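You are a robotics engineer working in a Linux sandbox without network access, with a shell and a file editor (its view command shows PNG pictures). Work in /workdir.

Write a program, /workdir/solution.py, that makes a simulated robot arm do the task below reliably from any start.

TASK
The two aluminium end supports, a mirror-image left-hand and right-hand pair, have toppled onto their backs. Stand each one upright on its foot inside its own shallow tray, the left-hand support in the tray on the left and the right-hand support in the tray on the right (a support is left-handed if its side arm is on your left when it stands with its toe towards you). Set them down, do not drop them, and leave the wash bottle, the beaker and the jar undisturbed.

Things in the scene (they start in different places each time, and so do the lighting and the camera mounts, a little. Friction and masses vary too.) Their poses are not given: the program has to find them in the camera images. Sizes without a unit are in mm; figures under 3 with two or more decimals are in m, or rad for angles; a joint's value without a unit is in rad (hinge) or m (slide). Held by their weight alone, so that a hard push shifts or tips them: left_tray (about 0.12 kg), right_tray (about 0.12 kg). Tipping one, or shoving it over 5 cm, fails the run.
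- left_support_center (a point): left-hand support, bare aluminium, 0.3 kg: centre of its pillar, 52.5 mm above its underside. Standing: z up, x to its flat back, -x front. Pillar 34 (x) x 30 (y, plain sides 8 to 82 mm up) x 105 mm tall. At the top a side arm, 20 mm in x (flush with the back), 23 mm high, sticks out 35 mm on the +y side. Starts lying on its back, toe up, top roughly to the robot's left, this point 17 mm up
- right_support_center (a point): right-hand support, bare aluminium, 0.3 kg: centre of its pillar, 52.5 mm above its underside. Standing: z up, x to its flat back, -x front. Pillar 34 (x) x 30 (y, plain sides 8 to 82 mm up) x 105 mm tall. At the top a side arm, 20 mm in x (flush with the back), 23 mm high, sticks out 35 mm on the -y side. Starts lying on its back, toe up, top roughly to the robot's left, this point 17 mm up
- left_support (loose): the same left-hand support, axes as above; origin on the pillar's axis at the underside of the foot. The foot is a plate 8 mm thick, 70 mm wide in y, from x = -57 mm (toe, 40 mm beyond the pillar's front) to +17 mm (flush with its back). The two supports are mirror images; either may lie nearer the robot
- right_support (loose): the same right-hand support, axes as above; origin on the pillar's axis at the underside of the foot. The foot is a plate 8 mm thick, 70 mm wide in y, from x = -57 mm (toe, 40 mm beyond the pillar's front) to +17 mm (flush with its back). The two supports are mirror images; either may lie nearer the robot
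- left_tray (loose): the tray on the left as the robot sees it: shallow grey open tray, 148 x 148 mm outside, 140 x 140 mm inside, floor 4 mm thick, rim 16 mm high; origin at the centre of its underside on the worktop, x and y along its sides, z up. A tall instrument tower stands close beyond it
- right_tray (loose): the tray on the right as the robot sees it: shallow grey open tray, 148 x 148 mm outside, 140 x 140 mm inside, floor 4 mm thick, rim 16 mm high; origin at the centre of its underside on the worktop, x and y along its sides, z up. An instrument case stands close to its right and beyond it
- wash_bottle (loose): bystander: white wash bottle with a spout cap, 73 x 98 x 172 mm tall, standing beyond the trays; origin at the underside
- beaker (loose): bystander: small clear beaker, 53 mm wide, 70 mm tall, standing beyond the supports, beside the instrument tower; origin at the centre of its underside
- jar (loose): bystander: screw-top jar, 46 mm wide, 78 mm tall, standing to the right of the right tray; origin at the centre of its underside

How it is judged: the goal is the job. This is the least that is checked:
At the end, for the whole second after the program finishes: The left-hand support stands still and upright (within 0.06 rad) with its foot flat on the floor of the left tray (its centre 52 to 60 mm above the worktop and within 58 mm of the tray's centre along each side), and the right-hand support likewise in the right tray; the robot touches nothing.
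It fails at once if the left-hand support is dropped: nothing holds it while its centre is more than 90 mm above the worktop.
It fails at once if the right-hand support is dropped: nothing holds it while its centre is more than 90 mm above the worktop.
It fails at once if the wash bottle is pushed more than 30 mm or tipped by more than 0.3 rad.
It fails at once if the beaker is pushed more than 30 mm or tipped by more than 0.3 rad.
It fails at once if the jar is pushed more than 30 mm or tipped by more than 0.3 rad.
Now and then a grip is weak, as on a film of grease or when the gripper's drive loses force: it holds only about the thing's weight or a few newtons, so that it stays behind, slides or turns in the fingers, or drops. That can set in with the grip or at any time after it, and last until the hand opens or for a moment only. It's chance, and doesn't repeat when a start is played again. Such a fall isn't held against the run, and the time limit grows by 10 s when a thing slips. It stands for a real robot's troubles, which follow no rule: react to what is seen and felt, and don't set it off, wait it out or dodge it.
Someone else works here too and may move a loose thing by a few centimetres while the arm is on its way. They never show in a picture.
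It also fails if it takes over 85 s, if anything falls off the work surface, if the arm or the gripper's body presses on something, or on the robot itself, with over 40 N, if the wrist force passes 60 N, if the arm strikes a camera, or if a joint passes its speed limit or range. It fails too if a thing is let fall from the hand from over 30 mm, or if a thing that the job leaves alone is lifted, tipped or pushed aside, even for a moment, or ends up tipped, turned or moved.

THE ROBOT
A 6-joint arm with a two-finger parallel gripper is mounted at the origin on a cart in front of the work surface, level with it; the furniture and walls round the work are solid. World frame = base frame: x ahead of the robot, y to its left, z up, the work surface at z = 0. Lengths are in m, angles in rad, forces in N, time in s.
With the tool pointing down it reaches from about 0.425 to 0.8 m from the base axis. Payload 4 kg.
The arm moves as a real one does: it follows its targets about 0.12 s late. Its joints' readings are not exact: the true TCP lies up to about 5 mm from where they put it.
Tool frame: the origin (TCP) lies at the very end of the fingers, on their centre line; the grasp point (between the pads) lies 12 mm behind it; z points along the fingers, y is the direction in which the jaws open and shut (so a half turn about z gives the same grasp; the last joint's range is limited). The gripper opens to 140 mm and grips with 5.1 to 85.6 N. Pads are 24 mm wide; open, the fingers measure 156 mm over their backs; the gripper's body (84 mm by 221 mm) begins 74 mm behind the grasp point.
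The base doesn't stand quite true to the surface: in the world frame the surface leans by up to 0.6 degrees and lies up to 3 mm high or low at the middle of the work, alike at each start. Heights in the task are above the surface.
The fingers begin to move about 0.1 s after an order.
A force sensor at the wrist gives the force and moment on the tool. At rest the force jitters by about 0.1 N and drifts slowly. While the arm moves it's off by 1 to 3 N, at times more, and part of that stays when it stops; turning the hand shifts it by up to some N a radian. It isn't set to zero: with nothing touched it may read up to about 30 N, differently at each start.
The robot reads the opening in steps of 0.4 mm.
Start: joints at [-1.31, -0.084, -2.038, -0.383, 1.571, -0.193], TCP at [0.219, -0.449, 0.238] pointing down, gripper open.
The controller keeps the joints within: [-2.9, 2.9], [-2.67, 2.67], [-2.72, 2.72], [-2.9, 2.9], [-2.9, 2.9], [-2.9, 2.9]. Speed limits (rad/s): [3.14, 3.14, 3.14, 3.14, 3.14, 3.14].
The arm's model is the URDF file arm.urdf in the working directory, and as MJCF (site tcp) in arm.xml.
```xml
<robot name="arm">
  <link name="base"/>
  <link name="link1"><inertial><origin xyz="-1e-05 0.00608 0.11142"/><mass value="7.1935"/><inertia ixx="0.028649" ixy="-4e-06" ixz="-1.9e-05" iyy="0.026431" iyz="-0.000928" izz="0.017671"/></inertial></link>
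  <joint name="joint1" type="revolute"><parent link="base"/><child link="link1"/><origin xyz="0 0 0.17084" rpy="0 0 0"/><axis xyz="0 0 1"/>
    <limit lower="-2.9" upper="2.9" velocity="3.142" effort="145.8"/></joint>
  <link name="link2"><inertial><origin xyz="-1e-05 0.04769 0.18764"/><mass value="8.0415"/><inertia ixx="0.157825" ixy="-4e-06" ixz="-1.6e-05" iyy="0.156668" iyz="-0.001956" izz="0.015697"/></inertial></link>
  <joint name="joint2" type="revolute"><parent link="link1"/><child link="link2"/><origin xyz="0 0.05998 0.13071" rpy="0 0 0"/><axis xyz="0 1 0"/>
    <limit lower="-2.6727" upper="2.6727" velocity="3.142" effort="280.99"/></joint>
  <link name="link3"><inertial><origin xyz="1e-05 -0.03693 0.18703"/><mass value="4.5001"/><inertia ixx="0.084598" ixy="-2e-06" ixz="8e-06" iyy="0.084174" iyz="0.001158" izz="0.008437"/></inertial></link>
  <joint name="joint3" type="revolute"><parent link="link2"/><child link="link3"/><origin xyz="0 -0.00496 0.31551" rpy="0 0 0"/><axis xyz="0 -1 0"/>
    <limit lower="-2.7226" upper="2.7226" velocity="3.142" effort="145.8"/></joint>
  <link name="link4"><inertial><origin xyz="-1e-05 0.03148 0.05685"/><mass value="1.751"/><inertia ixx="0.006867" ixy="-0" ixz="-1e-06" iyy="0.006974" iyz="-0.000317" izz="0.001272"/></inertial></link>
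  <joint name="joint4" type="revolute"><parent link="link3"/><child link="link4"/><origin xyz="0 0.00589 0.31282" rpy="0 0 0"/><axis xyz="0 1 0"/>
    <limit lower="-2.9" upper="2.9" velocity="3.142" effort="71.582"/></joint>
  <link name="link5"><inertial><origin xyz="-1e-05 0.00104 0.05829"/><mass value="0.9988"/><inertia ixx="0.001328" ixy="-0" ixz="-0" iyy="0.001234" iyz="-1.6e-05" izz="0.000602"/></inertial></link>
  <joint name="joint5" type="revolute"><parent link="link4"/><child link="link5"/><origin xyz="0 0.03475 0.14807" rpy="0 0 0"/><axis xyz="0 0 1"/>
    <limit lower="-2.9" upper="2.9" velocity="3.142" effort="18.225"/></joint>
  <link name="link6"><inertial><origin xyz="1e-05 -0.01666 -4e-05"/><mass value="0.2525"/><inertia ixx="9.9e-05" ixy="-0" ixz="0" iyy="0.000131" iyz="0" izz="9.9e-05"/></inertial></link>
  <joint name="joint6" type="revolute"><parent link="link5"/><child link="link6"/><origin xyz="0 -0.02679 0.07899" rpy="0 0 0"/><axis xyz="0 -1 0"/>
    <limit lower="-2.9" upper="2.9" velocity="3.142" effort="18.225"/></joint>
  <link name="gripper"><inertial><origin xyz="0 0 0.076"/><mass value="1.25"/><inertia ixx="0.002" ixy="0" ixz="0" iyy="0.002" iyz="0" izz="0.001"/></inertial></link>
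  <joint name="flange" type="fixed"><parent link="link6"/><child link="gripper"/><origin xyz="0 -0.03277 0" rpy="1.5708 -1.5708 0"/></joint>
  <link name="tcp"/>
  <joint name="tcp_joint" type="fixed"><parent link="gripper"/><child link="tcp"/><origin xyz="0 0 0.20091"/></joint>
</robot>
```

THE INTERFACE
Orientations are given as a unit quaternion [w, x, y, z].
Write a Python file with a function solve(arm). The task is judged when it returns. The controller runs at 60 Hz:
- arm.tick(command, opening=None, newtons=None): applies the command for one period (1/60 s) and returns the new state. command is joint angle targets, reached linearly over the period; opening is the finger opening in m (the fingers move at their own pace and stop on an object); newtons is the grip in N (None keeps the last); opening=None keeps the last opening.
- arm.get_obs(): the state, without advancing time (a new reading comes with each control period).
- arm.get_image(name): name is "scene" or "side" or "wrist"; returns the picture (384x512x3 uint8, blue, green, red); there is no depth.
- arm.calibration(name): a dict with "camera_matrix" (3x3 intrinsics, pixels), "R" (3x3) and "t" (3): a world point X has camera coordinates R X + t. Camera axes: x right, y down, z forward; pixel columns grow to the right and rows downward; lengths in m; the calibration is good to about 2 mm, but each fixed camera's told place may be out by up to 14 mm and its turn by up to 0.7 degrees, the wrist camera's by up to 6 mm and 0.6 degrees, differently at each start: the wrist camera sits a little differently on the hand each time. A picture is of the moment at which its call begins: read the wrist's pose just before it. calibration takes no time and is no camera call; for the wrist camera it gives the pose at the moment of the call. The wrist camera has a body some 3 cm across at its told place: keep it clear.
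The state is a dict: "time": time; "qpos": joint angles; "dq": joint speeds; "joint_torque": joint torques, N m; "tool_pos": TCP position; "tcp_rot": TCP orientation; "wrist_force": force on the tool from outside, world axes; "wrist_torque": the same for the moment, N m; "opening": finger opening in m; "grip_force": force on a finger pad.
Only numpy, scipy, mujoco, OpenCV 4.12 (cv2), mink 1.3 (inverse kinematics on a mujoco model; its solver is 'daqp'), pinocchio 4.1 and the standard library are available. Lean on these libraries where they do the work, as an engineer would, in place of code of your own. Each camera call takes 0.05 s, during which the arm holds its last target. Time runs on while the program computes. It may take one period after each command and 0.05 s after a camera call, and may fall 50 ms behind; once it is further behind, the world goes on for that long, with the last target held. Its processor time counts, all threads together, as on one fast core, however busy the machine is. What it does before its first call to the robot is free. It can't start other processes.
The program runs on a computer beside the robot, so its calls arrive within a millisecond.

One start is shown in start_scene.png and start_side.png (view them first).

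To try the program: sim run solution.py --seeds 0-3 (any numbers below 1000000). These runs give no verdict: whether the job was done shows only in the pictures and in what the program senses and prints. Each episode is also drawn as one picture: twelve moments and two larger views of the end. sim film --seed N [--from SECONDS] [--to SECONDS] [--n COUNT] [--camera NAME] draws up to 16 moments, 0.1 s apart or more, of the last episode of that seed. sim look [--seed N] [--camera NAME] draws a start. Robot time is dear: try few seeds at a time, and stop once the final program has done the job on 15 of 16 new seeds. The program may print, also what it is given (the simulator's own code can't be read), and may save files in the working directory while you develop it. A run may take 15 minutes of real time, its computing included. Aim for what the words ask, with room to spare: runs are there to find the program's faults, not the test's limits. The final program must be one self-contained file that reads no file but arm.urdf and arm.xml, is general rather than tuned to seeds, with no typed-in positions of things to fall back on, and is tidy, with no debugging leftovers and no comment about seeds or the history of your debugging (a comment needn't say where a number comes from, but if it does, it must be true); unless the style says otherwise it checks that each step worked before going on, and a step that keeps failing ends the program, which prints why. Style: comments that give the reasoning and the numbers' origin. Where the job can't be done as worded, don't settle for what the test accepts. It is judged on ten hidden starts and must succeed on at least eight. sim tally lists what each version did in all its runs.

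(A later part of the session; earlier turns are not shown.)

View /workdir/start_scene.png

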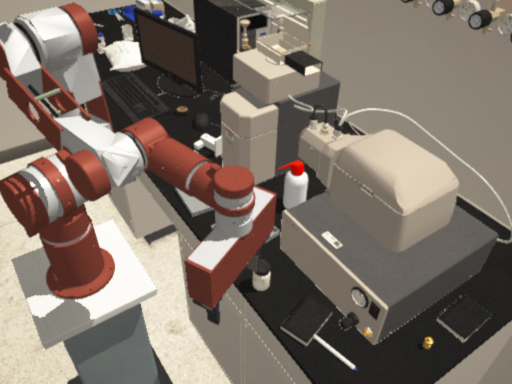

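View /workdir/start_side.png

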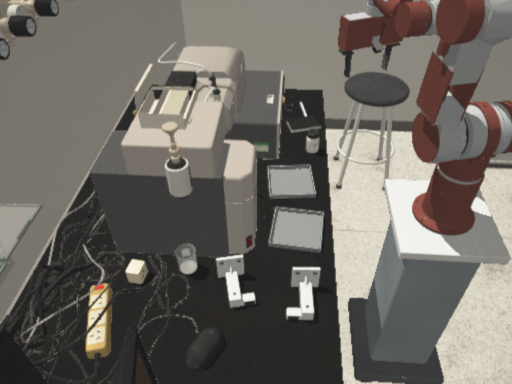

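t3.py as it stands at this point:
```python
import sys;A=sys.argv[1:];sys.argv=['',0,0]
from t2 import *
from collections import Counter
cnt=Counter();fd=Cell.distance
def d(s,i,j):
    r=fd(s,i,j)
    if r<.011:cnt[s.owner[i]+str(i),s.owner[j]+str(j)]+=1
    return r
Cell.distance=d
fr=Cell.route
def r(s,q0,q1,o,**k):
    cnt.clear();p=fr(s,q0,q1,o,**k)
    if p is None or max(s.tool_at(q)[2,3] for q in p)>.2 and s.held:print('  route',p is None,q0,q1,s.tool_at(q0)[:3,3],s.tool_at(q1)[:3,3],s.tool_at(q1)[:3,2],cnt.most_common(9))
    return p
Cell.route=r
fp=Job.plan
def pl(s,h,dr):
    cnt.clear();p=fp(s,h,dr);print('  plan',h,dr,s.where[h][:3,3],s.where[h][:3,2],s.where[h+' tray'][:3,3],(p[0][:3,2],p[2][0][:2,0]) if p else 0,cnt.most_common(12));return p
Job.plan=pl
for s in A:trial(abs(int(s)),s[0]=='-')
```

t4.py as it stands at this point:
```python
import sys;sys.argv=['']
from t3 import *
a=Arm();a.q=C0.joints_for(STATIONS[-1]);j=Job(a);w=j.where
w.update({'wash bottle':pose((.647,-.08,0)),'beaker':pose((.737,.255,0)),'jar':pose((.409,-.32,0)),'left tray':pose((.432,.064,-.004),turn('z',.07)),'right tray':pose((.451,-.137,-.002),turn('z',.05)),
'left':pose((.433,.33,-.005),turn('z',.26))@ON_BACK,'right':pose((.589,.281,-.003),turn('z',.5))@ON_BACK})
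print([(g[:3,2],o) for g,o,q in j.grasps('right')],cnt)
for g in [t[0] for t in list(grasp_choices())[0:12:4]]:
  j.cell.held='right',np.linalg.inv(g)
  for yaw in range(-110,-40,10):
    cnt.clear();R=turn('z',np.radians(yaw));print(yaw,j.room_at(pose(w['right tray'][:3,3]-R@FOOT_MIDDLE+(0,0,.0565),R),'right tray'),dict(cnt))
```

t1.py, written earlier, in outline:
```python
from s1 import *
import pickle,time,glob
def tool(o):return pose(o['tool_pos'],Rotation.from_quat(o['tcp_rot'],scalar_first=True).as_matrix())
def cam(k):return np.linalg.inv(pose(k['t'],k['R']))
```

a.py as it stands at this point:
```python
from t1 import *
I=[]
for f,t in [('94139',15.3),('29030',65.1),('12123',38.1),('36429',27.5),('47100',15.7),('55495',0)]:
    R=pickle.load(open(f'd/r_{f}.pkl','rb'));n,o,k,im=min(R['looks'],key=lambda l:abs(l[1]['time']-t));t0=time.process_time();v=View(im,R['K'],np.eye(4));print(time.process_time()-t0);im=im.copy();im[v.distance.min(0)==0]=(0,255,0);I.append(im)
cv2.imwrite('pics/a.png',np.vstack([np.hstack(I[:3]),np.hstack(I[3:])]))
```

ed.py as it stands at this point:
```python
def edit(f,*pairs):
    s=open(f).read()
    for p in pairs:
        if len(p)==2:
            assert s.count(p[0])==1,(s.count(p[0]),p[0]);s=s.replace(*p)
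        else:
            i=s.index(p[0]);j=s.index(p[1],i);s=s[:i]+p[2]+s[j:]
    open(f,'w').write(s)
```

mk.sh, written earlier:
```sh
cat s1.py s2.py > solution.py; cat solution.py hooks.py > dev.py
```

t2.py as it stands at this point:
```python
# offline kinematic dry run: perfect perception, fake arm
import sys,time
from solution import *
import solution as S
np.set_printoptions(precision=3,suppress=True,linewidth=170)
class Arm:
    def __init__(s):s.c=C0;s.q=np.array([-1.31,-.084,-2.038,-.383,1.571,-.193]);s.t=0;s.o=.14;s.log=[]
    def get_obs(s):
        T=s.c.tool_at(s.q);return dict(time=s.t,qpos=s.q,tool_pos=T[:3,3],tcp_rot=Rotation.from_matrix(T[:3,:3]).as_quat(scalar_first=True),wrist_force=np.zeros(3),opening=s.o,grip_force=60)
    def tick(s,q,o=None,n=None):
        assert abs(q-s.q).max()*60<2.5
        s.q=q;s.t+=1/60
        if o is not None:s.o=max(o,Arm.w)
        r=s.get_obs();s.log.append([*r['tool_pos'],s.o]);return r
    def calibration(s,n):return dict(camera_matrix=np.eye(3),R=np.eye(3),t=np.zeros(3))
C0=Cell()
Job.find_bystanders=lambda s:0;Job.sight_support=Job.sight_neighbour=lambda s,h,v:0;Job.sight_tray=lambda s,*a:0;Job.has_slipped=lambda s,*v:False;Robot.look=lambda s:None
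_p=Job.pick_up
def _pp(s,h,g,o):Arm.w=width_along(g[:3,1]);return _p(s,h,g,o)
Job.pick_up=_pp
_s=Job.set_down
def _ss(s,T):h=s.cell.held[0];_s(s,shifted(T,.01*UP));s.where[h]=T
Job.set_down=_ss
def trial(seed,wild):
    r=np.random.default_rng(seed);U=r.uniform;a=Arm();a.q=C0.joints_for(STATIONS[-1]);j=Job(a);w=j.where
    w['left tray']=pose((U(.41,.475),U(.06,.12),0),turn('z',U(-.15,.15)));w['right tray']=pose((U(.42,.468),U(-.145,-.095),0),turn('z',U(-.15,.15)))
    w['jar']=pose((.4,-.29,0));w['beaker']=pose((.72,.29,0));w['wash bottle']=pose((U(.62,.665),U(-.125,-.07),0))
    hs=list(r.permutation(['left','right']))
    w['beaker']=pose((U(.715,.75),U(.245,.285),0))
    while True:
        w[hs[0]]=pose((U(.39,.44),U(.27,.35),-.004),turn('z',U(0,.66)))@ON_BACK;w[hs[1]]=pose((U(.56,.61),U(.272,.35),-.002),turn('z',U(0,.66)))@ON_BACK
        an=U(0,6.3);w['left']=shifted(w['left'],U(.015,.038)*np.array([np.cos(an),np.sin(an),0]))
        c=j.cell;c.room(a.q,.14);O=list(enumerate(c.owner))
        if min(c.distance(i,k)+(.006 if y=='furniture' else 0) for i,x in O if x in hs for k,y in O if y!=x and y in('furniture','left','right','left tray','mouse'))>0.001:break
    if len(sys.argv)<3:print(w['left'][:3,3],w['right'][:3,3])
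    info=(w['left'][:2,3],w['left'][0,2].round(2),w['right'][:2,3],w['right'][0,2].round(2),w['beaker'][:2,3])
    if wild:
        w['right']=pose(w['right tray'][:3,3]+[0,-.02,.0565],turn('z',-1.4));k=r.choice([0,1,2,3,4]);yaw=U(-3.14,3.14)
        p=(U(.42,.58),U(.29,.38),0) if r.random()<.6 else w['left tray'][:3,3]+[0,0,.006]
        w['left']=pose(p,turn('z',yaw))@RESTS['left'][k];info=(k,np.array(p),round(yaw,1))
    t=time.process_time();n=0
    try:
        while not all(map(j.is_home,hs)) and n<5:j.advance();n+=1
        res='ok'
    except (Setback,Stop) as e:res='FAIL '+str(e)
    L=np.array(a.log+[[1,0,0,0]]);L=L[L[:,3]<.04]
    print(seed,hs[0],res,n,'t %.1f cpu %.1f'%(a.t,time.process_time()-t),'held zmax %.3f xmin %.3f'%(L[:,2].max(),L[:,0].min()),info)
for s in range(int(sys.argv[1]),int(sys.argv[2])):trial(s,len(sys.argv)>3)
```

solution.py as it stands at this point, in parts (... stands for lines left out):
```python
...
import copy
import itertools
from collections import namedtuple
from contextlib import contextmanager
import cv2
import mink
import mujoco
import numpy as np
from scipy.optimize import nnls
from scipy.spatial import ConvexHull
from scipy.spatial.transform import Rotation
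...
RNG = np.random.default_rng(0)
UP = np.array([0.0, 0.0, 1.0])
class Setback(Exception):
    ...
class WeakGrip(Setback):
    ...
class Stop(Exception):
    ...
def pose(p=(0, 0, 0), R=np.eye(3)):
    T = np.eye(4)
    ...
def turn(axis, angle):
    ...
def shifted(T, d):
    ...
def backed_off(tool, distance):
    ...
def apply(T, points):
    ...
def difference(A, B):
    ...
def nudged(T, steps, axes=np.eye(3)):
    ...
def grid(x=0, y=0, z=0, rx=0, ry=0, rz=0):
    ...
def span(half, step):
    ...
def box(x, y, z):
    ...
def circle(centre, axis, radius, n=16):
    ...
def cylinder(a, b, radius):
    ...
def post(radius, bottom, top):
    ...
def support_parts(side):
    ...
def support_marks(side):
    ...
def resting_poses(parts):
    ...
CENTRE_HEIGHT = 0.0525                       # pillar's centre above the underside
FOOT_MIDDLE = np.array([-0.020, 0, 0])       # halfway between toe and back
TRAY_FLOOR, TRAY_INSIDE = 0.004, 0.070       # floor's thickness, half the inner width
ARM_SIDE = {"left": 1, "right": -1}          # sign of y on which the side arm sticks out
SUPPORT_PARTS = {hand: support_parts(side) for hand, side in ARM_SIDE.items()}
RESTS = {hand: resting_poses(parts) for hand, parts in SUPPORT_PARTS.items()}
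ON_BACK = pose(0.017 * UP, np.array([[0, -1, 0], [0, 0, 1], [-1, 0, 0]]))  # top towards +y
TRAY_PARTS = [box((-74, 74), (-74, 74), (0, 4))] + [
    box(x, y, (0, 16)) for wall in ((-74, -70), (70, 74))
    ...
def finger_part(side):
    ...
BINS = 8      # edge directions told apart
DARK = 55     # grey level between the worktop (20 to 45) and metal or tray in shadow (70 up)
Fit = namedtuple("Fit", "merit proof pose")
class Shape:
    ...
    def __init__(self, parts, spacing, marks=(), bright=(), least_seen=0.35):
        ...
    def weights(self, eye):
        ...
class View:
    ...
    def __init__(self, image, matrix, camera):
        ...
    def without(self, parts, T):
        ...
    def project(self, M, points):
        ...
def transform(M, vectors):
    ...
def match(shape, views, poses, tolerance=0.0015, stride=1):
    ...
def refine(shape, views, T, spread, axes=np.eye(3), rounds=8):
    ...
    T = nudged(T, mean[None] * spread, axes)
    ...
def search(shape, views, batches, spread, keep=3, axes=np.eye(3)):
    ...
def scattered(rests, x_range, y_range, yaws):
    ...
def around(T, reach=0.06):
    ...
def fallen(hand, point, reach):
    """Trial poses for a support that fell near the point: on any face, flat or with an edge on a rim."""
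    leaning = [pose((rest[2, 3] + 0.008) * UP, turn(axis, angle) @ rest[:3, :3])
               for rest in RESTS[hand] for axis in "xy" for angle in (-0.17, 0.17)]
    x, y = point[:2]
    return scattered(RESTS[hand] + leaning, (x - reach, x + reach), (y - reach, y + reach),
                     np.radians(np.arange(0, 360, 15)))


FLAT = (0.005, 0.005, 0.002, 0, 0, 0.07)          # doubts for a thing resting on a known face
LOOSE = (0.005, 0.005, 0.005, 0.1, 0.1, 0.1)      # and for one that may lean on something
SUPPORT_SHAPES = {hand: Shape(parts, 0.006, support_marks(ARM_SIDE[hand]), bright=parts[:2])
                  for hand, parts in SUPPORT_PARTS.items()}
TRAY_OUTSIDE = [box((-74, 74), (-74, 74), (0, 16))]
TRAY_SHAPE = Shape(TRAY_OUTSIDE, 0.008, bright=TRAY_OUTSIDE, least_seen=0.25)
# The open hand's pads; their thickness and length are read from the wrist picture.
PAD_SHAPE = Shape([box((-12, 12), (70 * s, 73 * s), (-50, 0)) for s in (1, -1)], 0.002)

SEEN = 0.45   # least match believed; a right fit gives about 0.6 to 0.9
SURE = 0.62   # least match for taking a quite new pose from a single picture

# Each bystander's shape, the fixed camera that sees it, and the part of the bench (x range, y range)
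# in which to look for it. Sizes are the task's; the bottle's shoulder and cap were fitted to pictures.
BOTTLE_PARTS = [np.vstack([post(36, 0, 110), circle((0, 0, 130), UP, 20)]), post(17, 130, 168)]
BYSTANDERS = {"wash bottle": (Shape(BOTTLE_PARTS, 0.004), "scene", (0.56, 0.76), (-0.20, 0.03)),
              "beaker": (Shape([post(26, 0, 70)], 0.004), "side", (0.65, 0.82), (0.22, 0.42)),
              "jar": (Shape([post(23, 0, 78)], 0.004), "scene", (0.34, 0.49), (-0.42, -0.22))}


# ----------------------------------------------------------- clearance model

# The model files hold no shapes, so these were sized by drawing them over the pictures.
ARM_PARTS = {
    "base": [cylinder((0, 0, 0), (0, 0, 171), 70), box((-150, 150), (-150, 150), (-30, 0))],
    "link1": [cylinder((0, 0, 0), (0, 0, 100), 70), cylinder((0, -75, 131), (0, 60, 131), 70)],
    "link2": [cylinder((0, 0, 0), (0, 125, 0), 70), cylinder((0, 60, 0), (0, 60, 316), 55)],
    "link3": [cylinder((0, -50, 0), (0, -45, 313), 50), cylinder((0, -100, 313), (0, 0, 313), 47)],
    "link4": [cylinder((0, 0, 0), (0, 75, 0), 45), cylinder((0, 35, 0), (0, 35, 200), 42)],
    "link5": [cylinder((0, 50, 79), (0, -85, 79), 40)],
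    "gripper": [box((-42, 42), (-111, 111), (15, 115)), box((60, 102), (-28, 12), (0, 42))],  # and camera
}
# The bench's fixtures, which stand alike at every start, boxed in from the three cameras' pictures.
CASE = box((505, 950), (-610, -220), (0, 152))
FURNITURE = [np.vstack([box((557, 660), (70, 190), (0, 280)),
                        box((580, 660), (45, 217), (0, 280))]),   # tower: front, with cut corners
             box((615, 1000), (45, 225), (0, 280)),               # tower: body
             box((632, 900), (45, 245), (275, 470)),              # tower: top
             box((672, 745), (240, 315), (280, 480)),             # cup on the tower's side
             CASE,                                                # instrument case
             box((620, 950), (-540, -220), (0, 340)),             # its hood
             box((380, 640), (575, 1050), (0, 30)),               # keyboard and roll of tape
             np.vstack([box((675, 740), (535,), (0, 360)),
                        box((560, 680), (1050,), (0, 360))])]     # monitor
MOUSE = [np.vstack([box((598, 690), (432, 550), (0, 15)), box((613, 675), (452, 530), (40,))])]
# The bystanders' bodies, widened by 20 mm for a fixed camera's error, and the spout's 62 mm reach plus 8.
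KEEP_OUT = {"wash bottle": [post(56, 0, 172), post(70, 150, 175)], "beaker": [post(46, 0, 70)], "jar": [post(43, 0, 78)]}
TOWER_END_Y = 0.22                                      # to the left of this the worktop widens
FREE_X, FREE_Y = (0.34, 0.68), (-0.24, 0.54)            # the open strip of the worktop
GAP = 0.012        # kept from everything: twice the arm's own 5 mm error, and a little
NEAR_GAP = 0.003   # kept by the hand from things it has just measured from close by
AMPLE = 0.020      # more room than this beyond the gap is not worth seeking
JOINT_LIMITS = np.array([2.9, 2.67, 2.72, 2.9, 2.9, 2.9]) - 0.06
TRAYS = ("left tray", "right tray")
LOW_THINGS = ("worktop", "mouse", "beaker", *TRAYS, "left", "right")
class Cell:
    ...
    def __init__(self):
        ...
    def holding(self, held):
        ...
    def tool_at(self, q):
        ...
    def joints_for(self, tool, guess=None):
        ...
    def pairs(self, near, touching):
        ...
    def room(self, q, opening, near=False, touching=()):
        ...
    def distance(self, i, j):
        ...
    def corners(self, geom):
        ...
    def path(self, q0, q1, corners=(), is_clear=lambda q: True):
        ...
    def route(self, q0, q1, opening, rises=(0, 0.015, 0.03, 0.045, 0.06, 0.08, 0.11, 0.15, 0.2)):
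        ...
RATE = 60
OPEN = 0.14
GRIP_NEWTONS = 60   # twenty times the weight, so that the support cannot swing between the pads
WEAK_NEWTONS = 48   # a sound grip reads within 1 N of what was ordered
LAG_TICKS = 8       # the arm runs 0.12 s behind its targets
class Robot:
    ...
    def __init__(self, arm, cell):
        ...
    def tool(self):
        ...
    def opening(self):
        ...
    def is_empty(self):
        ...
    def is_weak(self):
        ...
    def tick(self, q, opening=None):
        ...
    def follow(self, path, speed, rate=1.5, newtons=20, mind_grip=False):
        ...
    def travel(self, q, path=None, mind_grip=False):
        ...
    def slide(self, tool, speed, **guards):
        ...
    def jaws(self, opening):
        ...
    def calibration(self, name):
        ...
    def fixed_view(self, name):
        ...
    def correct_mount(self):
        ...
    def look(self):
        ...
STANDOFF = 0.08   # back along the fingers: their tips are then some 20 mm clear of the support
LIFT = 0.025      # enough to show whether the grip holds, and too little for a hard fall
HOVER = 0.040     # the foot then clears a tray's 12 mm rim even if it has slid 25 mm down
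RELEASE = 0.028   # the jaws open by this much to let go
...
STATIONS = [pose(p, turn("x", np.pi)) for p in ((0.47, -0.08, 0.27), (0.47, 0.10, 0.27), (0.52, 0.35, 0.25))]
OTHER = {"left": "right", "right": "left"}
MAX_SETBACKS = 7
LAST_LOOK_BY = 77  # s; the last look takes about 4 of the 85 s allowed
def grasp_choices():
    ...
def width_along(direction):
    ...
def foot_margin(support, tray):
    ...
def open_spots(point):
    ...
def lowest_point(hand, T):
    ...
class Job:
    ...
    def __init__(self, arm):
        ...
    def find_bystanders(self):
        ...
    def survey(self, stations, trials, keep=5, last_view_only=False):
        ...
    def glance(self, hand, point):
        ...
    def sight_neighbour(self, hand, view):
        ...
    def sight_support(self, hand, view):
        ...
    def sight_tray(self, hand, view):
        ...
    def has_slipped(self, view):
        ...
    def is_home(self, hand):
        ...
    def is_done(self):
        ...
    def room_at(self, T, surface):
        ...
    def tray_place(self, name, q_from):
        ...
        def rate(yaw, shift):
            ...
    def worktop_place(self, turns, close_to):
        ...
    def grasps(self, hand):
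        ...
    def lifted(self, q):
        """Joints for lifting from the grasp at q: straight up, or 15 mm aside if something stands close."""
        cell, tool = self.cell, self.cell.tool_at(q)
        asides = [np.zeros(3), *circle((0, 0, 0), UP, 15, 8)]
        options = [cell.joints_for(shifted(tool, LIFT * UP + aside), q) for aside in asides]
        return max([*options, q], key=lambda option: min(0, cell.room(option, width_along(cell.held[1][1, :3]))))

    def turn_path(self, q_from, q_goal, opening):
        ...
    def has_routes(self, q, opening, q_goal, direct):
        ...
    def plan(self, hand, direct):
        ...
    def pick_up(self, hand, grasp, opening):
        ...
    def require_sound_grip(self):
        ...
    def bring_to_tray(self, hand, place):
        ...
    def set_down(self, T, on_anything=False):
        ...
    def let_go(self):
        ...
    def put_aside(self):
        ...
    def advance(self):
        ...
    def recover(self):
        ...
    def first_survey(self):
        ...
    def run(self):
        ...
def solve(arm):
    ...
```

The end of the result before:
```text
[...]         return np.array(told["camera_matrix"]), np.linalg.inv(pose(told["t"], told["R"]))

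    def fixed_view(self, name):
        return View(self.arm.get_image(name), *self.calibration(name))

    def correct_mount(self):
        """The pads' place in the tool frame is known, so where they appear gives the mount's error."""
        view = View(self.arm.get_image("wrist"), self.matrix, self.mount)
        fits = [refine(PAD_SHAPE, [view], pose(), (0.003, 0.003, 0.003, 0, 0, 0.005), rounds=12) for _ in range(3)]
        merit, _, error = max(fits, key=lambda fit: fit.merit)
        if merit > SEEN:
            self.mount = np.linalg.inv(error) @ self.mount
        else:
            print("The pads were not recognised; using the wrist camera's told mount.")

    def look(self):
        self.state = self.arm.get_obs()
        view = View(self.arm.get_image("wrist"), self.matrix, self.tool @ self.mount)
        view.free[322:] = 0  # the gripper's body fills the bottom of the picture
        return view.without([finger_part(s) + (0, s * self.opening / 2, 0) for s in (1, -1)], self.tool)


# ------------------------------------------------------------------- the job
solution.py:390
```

```bash
cd /workdir; (cat solution.py; cat <<'E'

def solve(arm):
    import pickle
    j=Job(arm);j.robot.correct_mount();j.find_bystanders();j.first_survey();j.advance();j.find_bystanders()
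    pickle.dump((j.where,j.robot.q),open('d/w103.pkl','wb'));print({k:v[:3,3].round(3) for k,v in j.where.items()})
E
) > p2.py; sim run p2.py --seeds 103; cat > t4.py <<'E'
import sys,pickle;sys.argv=['']
from t3 import *
w,q=pickle.load(open('d/w103.pkl','rb'));a=Arm();a.q=q;j=Job(a);j.where.update(w)
G=list(j.grasps('left'));print(cnt)
for g,o,q in G:
    j.cell.held='left',np.linalg.inv(g);cnt.clear();s=j.lifted(q);print(g[:3,2],o,j.cell.room(s,.03),j.cell.tool_at(s)[:3,3],dict(cnt))
    p=j.tray_place('left tray',q)
    if p:cnt.clear();print('   ',j.turn_path(s,p[1],.03) is not None,dict(cnt))
E
python3 t4.py | grep -v '^  route'| cut -c1-400
```

```text
seed 103: ran (21.95 s, 1.13 s of it while the program computed)
  peaks (forces smoothed over 0.04 s; joint_speed as a share of its limit): {'wrist_N': 5.71, 'joint_speed': 0.76}; upsets: ['left_support was moved 18 mm at 5.7 s']
  printed:
    {'worktop': array([-0.   , -0.   , -0.003]), 'mouse': array([-0.   , -0.   , -0.003]), 'wash bottle': array([ 0.631, -0.109,  0.   ]), 'beaker': array([0.719, 0.279, 0.   ]), 'jar': array([ 0.389, -0.358,  0.   ]), 'left': array([0.589, 0.273, 0.015]), 'right': array([ 0.463, -0.154,  0.056]), 'left tray': array([ 0.441,  0.075, -0.003]), 'right tray': array([ 0.464, -0.138, -0.   ])}
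seed 103 drawn, picture: /workdir/pics/film_39_103.png
1 run
Counter({('finger a11', 'worktop23'): 30, ('finger b12', 'worktop23'): 30, ('gripper9', 'furniture15'): 27, ('gripper9', 'furniture16'): 24, ('link47', 'furniture15'): 15, ('finger a11', 'furniture15'): 15, ('link58', 'furniture16'): 12, ('link58', 'furniture17'): 12, ('finger a11', 'furniture16'): 12, ('gripper10', 'furniture15'): 9, ('gripper10', 'furniture16'): 9, ('gripper9', 'beaker43'): 9, (
[ 0.707  0.    -0.707] 0.11 -0.0037328856836535747 [0.596 0.277 0.039] {('left25', 'furniture15'): 7, ('left25', 'furniture16'): 6, ('left26', 'furniture15'): 11, ('left26', 'furniture16'): 8, ('finger a11', 'furniture15'): 1, ('finger a11', 'worktop23'): 1, ('finger b12', 'worktop23'): 1, ('left25', 'worktop23'): 1, ('left26', 'worktop23'): 1, ('left27', 'worktop23'): 1}
    True {('left26', 'furniture15'): 8}
[ 0.707  0.    -0.707] 0.11000000000000001 -0.003732885683652992 [0.596 0.277 0.039] {('left25', 'furniture15'): 7, ('left25', 'furniture16'): 6, ('left26', 'furniture15'): 11, ('left26', 'furniture16'): 8, ('finger b12', 'furniture15'): 1, ('finger a11', 'worktop23'): 1, ('finger b12', 'worktop23'): 1, ('left25', 'worktop23'): 1, ('left26', 'worktop23'): 1, ('left27', 'worktop23'): 1}
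    True {('left26', 'furniture15'): 7}
[ 0.799  0.    -0.602] 0.11 -0.0037330074368822613 [0.595 0.278 0.038] {('left25', 'furniture15'): 7, ('left25', 'furniture16'): 6, ('left26', 'furniture15'): 11, ('left26', 'furniture16'): 8, ('finger a11', 'furniture15'): 1, ('finger a11', 'worktop23'): 1, ('finger b12', 'worktop23'): 1, ('left25', 'worktop23'): 1, ('left26', 'worktop23'): 1, ('left27', 'worktop23'): 1}
    True {('left26', 'furniture15'): 8}
[ 0.799  0.    -0.602] 0.11000000000000001 -0.0037330074710139292 [0.595 0.278 0.038] {('left25', 'furniture15'): 7, ('left25', 'furniture16'): 6, ('left26', 'furniture15'): 11, ('left26', 'furniture16'): 8, ('finger b12', 'furniture15'): 1, ('finger a11', 'worktop23'): 1, ('finger b12', 'worktop23'): 1, ('left25', 'worktop23'): 1, ('left26', 'worktop23'): 1, ('left27', 'worktop23'): 1}
    True {('left26', 'furniture15'): 7}
[ 0.602  0.    -0.799] 0.11 -0.0037328857018705027 [0.597 0.276 0.041] {('left25', 'furniture15'): 7, ('left25', 'furniture16'): 6, ('left26', 'furniture15'): 11, ('left26', 'furniture16'): 8, ('finger a11', 'furniture15'): 1, ('finger a11', 'worktop23'): 1, ('finger b12', 'worktop23'): 1, ('left25', 'worktop23'): 1, ('left26', 'worktop23'): 1, ('left27', 'worktop23'): 1}
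    True {('left26', 'furniture15'): 7}
[ 0.602  0.    -0.799] 0.11000000000000001 -0.0037328857018686414 [0.597 0.276 0.041] {('left25', 'furniture15'): 7, ('left25', 'furniture16'): 6, ('left26', 'furniture15'): 11, ('left26', 'furniture16'): 8, ('finger b12', 'furniture15'): 1, ('finger a11', 'worktop23'): 1, ('finger b12', 'worktop23'): 1, ('left25', 'worktop23'): 1, ('left26', 'worktop23'): 1, ('left27', 'worktop23'): 1}
    True {('left26', 'furniture15'): 6}
[ 0.875  0.    -0.485] 0.11 -0.0037329568952804287 [0.595 0.279 0.037] {('left25', 'furniture15'): 7, ('left25', 'furniture16'): 6, ('left26', 'furniture15'): 11, ('left26', 'furniture16'): 8, ('finger a11', 'furniture15'): 1, ('finger a11', 'worktop23'): 1, ('finger b12', 'worktop23'): 1, ('left25', 'worktop23'): 1, ('left26', 'worktop23'): 1, ('left27', 'worktop23'): 1}
    True {('left26', 'furniture15'): 7}
[ 0.875  0.    -0.485] 0.11000000000000001 -0.0037329569162814335 [0.595 0.279 0.037] {('left25', 'furniture15'): 7, ('left25', 'furniture16'): 6, ('left26', 'furniture15'): 11, ('left26', 'furniture16'): 8, ('finger b12', 'furniture15'): 1, ('finger a11', 'worktop23'): 1, ('finger b12', 'worktop23'): 1, ('left25', 'worktop23'): 1, ('left26', 'worktop23'): 1, ('left27', 'worktop23'): 1}
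    True {('left26', 'furniture15'): 7}
[ 0.94   0.    -0.342] 0.11000000000000001 -0.0037329163816513453 [0.594 0.281 0.037] {('left25', 'furniture15'): 7, ('left25', 'furniture16'): 6, ('left26', 'furniture15'): 11, ('left26', 'furniture16'): 8, ('gripper9', 'furniture15'): 2, ('finger b12', 'furniture15'): 1, ('finger a11', 'worktop23'): 1, ('finger b12', 'worktop23'): 1, ('left25', 'worktop23'): 1, ('left26', 'worktop23'): 1, ('left
    True {('left26', 'furniture15'): 11, ('left26', 'furniture16'): 2, ('gripper9', 'furniture18'): 2}
```

```bash
cd /workdir; cat > t4.py <<'E'
import sys,pickle;sys.argv=['']
from t3 import *
w,q=pickle.load(open('d/w103.pkl','rb'));a=Arm();a.q=q;j=Job(a);j.where.update(w)
j.plan('left',True)
E
python3 t4.py | cut -c1-330 | head -20
```

```text
  route True [ 0.57   0.943 -1.629 -1.004  0.785  1.568] [ 0.57   0.81  -1.619 -0.813  0.786 -1.505] [0.596 0.277 0.039] [0.596 0.277 0.088] [ 0.354 -0.612 -0.707] [(('left26', 'furniture15'), 21), (('left26', 'furniture16'), 10)]
  route True [ 0.57   0.943 -1.629 -1.004  0.785  1.568] [ 0.605  0.741 -1.726 -0.815  0.789 -1.457] [0.596 0.277 0.039] [0.56  0.28  0.088] [ 0.354 -0.612 -0.707] [(('left26', 'furniture15'), 16), (('left26', 'furniture16'), 9)]
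  plan left True [0.589 0.273 0.015] [-0.541  0.841  0.   ] [ 0.441  0.075 -0.003] (array([ 0.707,  0.   , -0.707]), array([ 0.5  , -0.866])) [(('gripper9', 'furniture15'), 12), (('gripper10', 'link47'), 2)]
```

```bash
cd /workdir; cat > a.py <<'E'
from t1 import *
out=[]
for f in ('12123','44601','36429'):
    R=pickle.load(open(f'd/r_{f}.pkl','rb'));n,o,k,im=[l for l in R['looks'] if l[0]=='wrist'][3];v=View(im,R['K'],tool(o)@R['mount'])
    H=v.P@np.array([[.00025,0,.54],[0,.00025,.15],[0,0,-.002],[0,0,1]]);w=cv2.warpPerspective(im,H,(560,480),flags=cv2.WARP_INVERSE_MAP|cv2.INTER_CUBIC)
    w=(255*(w/255)**.6).astype(np.uint8);w[::40,::3]=(0,0,255);w[::3,::40]=(0,0,255);out.append(w)
cv2.imwrite('pics/a.png',np.hstack(out))
E
python3 a.py
```

View /workdir/pics/a.png

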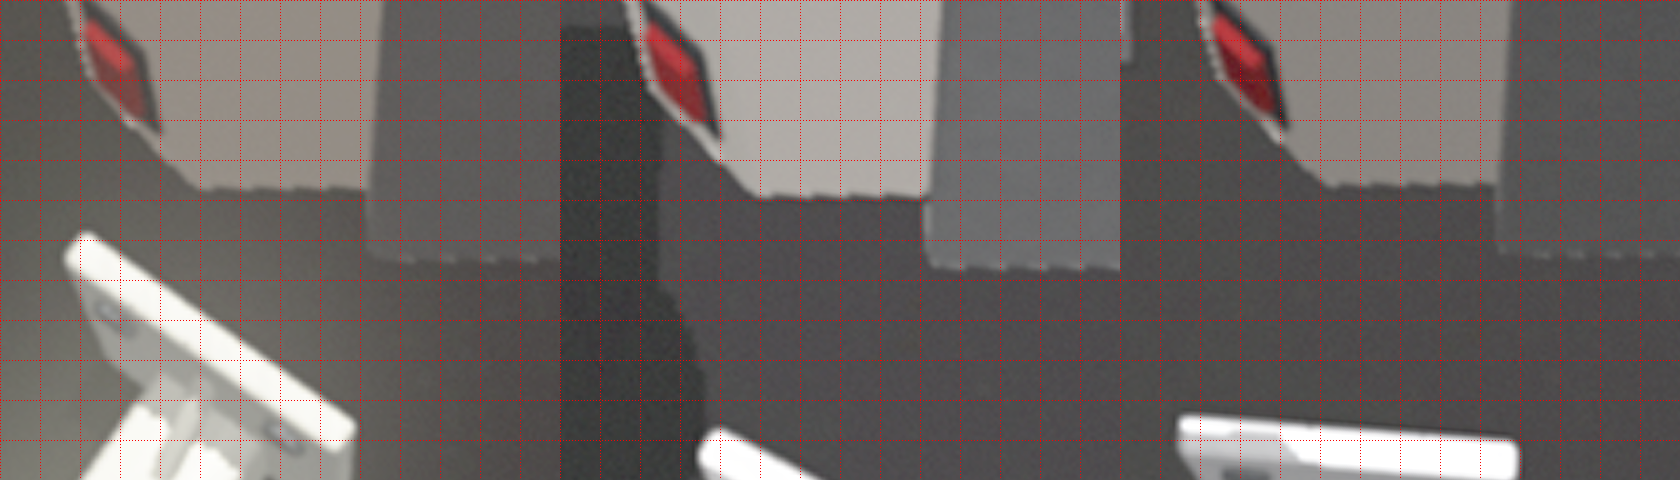

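```bash
cd /workdir; sed -i "s/=='wrist'\]\[3\]/=='wrist'][1]/; s/.00025,.15\]/.00025,-.02]/" a.py; python3 a.py; python3 - <<'E'
from ed import edit
edit('s2.py',
("box((557, 660), (70, 190), (0, 280))","box((558, 660), (62, 173), (0, 280))"),
("box((580, 660), (45, 217), (0, 280))","box((587, 660), (36, 200), (0, 280))"),
("box((615, 1000), (45, 225), (0, 280))","box((630, 1000), (36, 218), (0, 280))"),
("box((632, 900), (45, 245)","box((632, 900), (36, 245)"),
("*circle((0, 0, 0), UP, 15, 8)]","*circle((0, 0, 0), UP, 15, 8), *circle((0, 0, 0), UP, 30, 12)]"),
("or 15 mm aside","or a little aside"),
('post(70, 150, 175)], "beaker"','post(70, 150, 175)],\n            "beaker"'))
edit('t2.py',("(.006 if y","(.004 if y"),("U(.272,.35)","U(.268,.35 if seed%2 else .285)"),("U(.715,.75)","U(.712,.745)"))
E
sh mk.sh; export OPENBLAS_NUM_THREADS=1; python3 t2.py 0 70 > o1 & python3 t2.py 70 140 > o2 & python3 t2.py 140 210 > o3 & python3 t2.py 210 280 > o4; wait; cat o1 o2 o3 o4| awk '/FAIL/ || $11>0.16 || $8>3 || $4>2'; cat o1 o2 o3 o4| grep -c ok
cat > t4.py <<'E'
import sys,pickle;sys.argv=['',0,0]
from t2 import *
w,q=pickle.load(open('d/w103.pkl','rb'));a=Arm();a.q=q;j=Job(a)
for d in [(.018,0),(.016,-.008),(.013,.013),(.035,.005),(.045,.01),(.05,.04),(.055,.08)]:
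    j.where.update(w);j.where['left']=shifted(w['left'],(*d,0));t=time.process_time();p=j.plan('left',True);print(d,p and p[0][:3,2],p is None and j.plan('left',False) is not None,time.process_time()-t)
E
python3 t4.py
```

View /workdir/pics/a.png

```text
42 left ok 2 t 28.8 cpu 3.1 held zmax 0.171 xmin 0.431 (array([0.468, 0.335]), np.float64(-0.52), array([0.582, 0.272]), np.float64(-0.36), array([0.727, 0.26 ]))
44 left ok 2 t 28.6 cpu 2.0 held zmax 0.171 xmin 0.428 (array([0.433, 0.33 ]), np.float64(-0.57), array([0.596, 0.268]), np.float64(-0.5), array([0.732, 0.283]))
280
(0.018, 0) [ 0.707  0.    -0.707] False 0.197563522
(0.016, -0.008) [ 0.707  0.    -0.707] False 0.16898343000000005
(0.013, 0.013) [ 0.707  0.    -0.707] False 0.17875218699999995
(0.035, 0.005) [ 0.707  0.    -0.707] False 0.1492275150000001
(0.045, 0.01) None False 0.06967439399999997
(0.05, 0.04) [ 0.707  0.    -0.707] False 0.152459157
(0.055, 0.08) [ 0.707  0.    -0.707] False 0.1450245320000001
```

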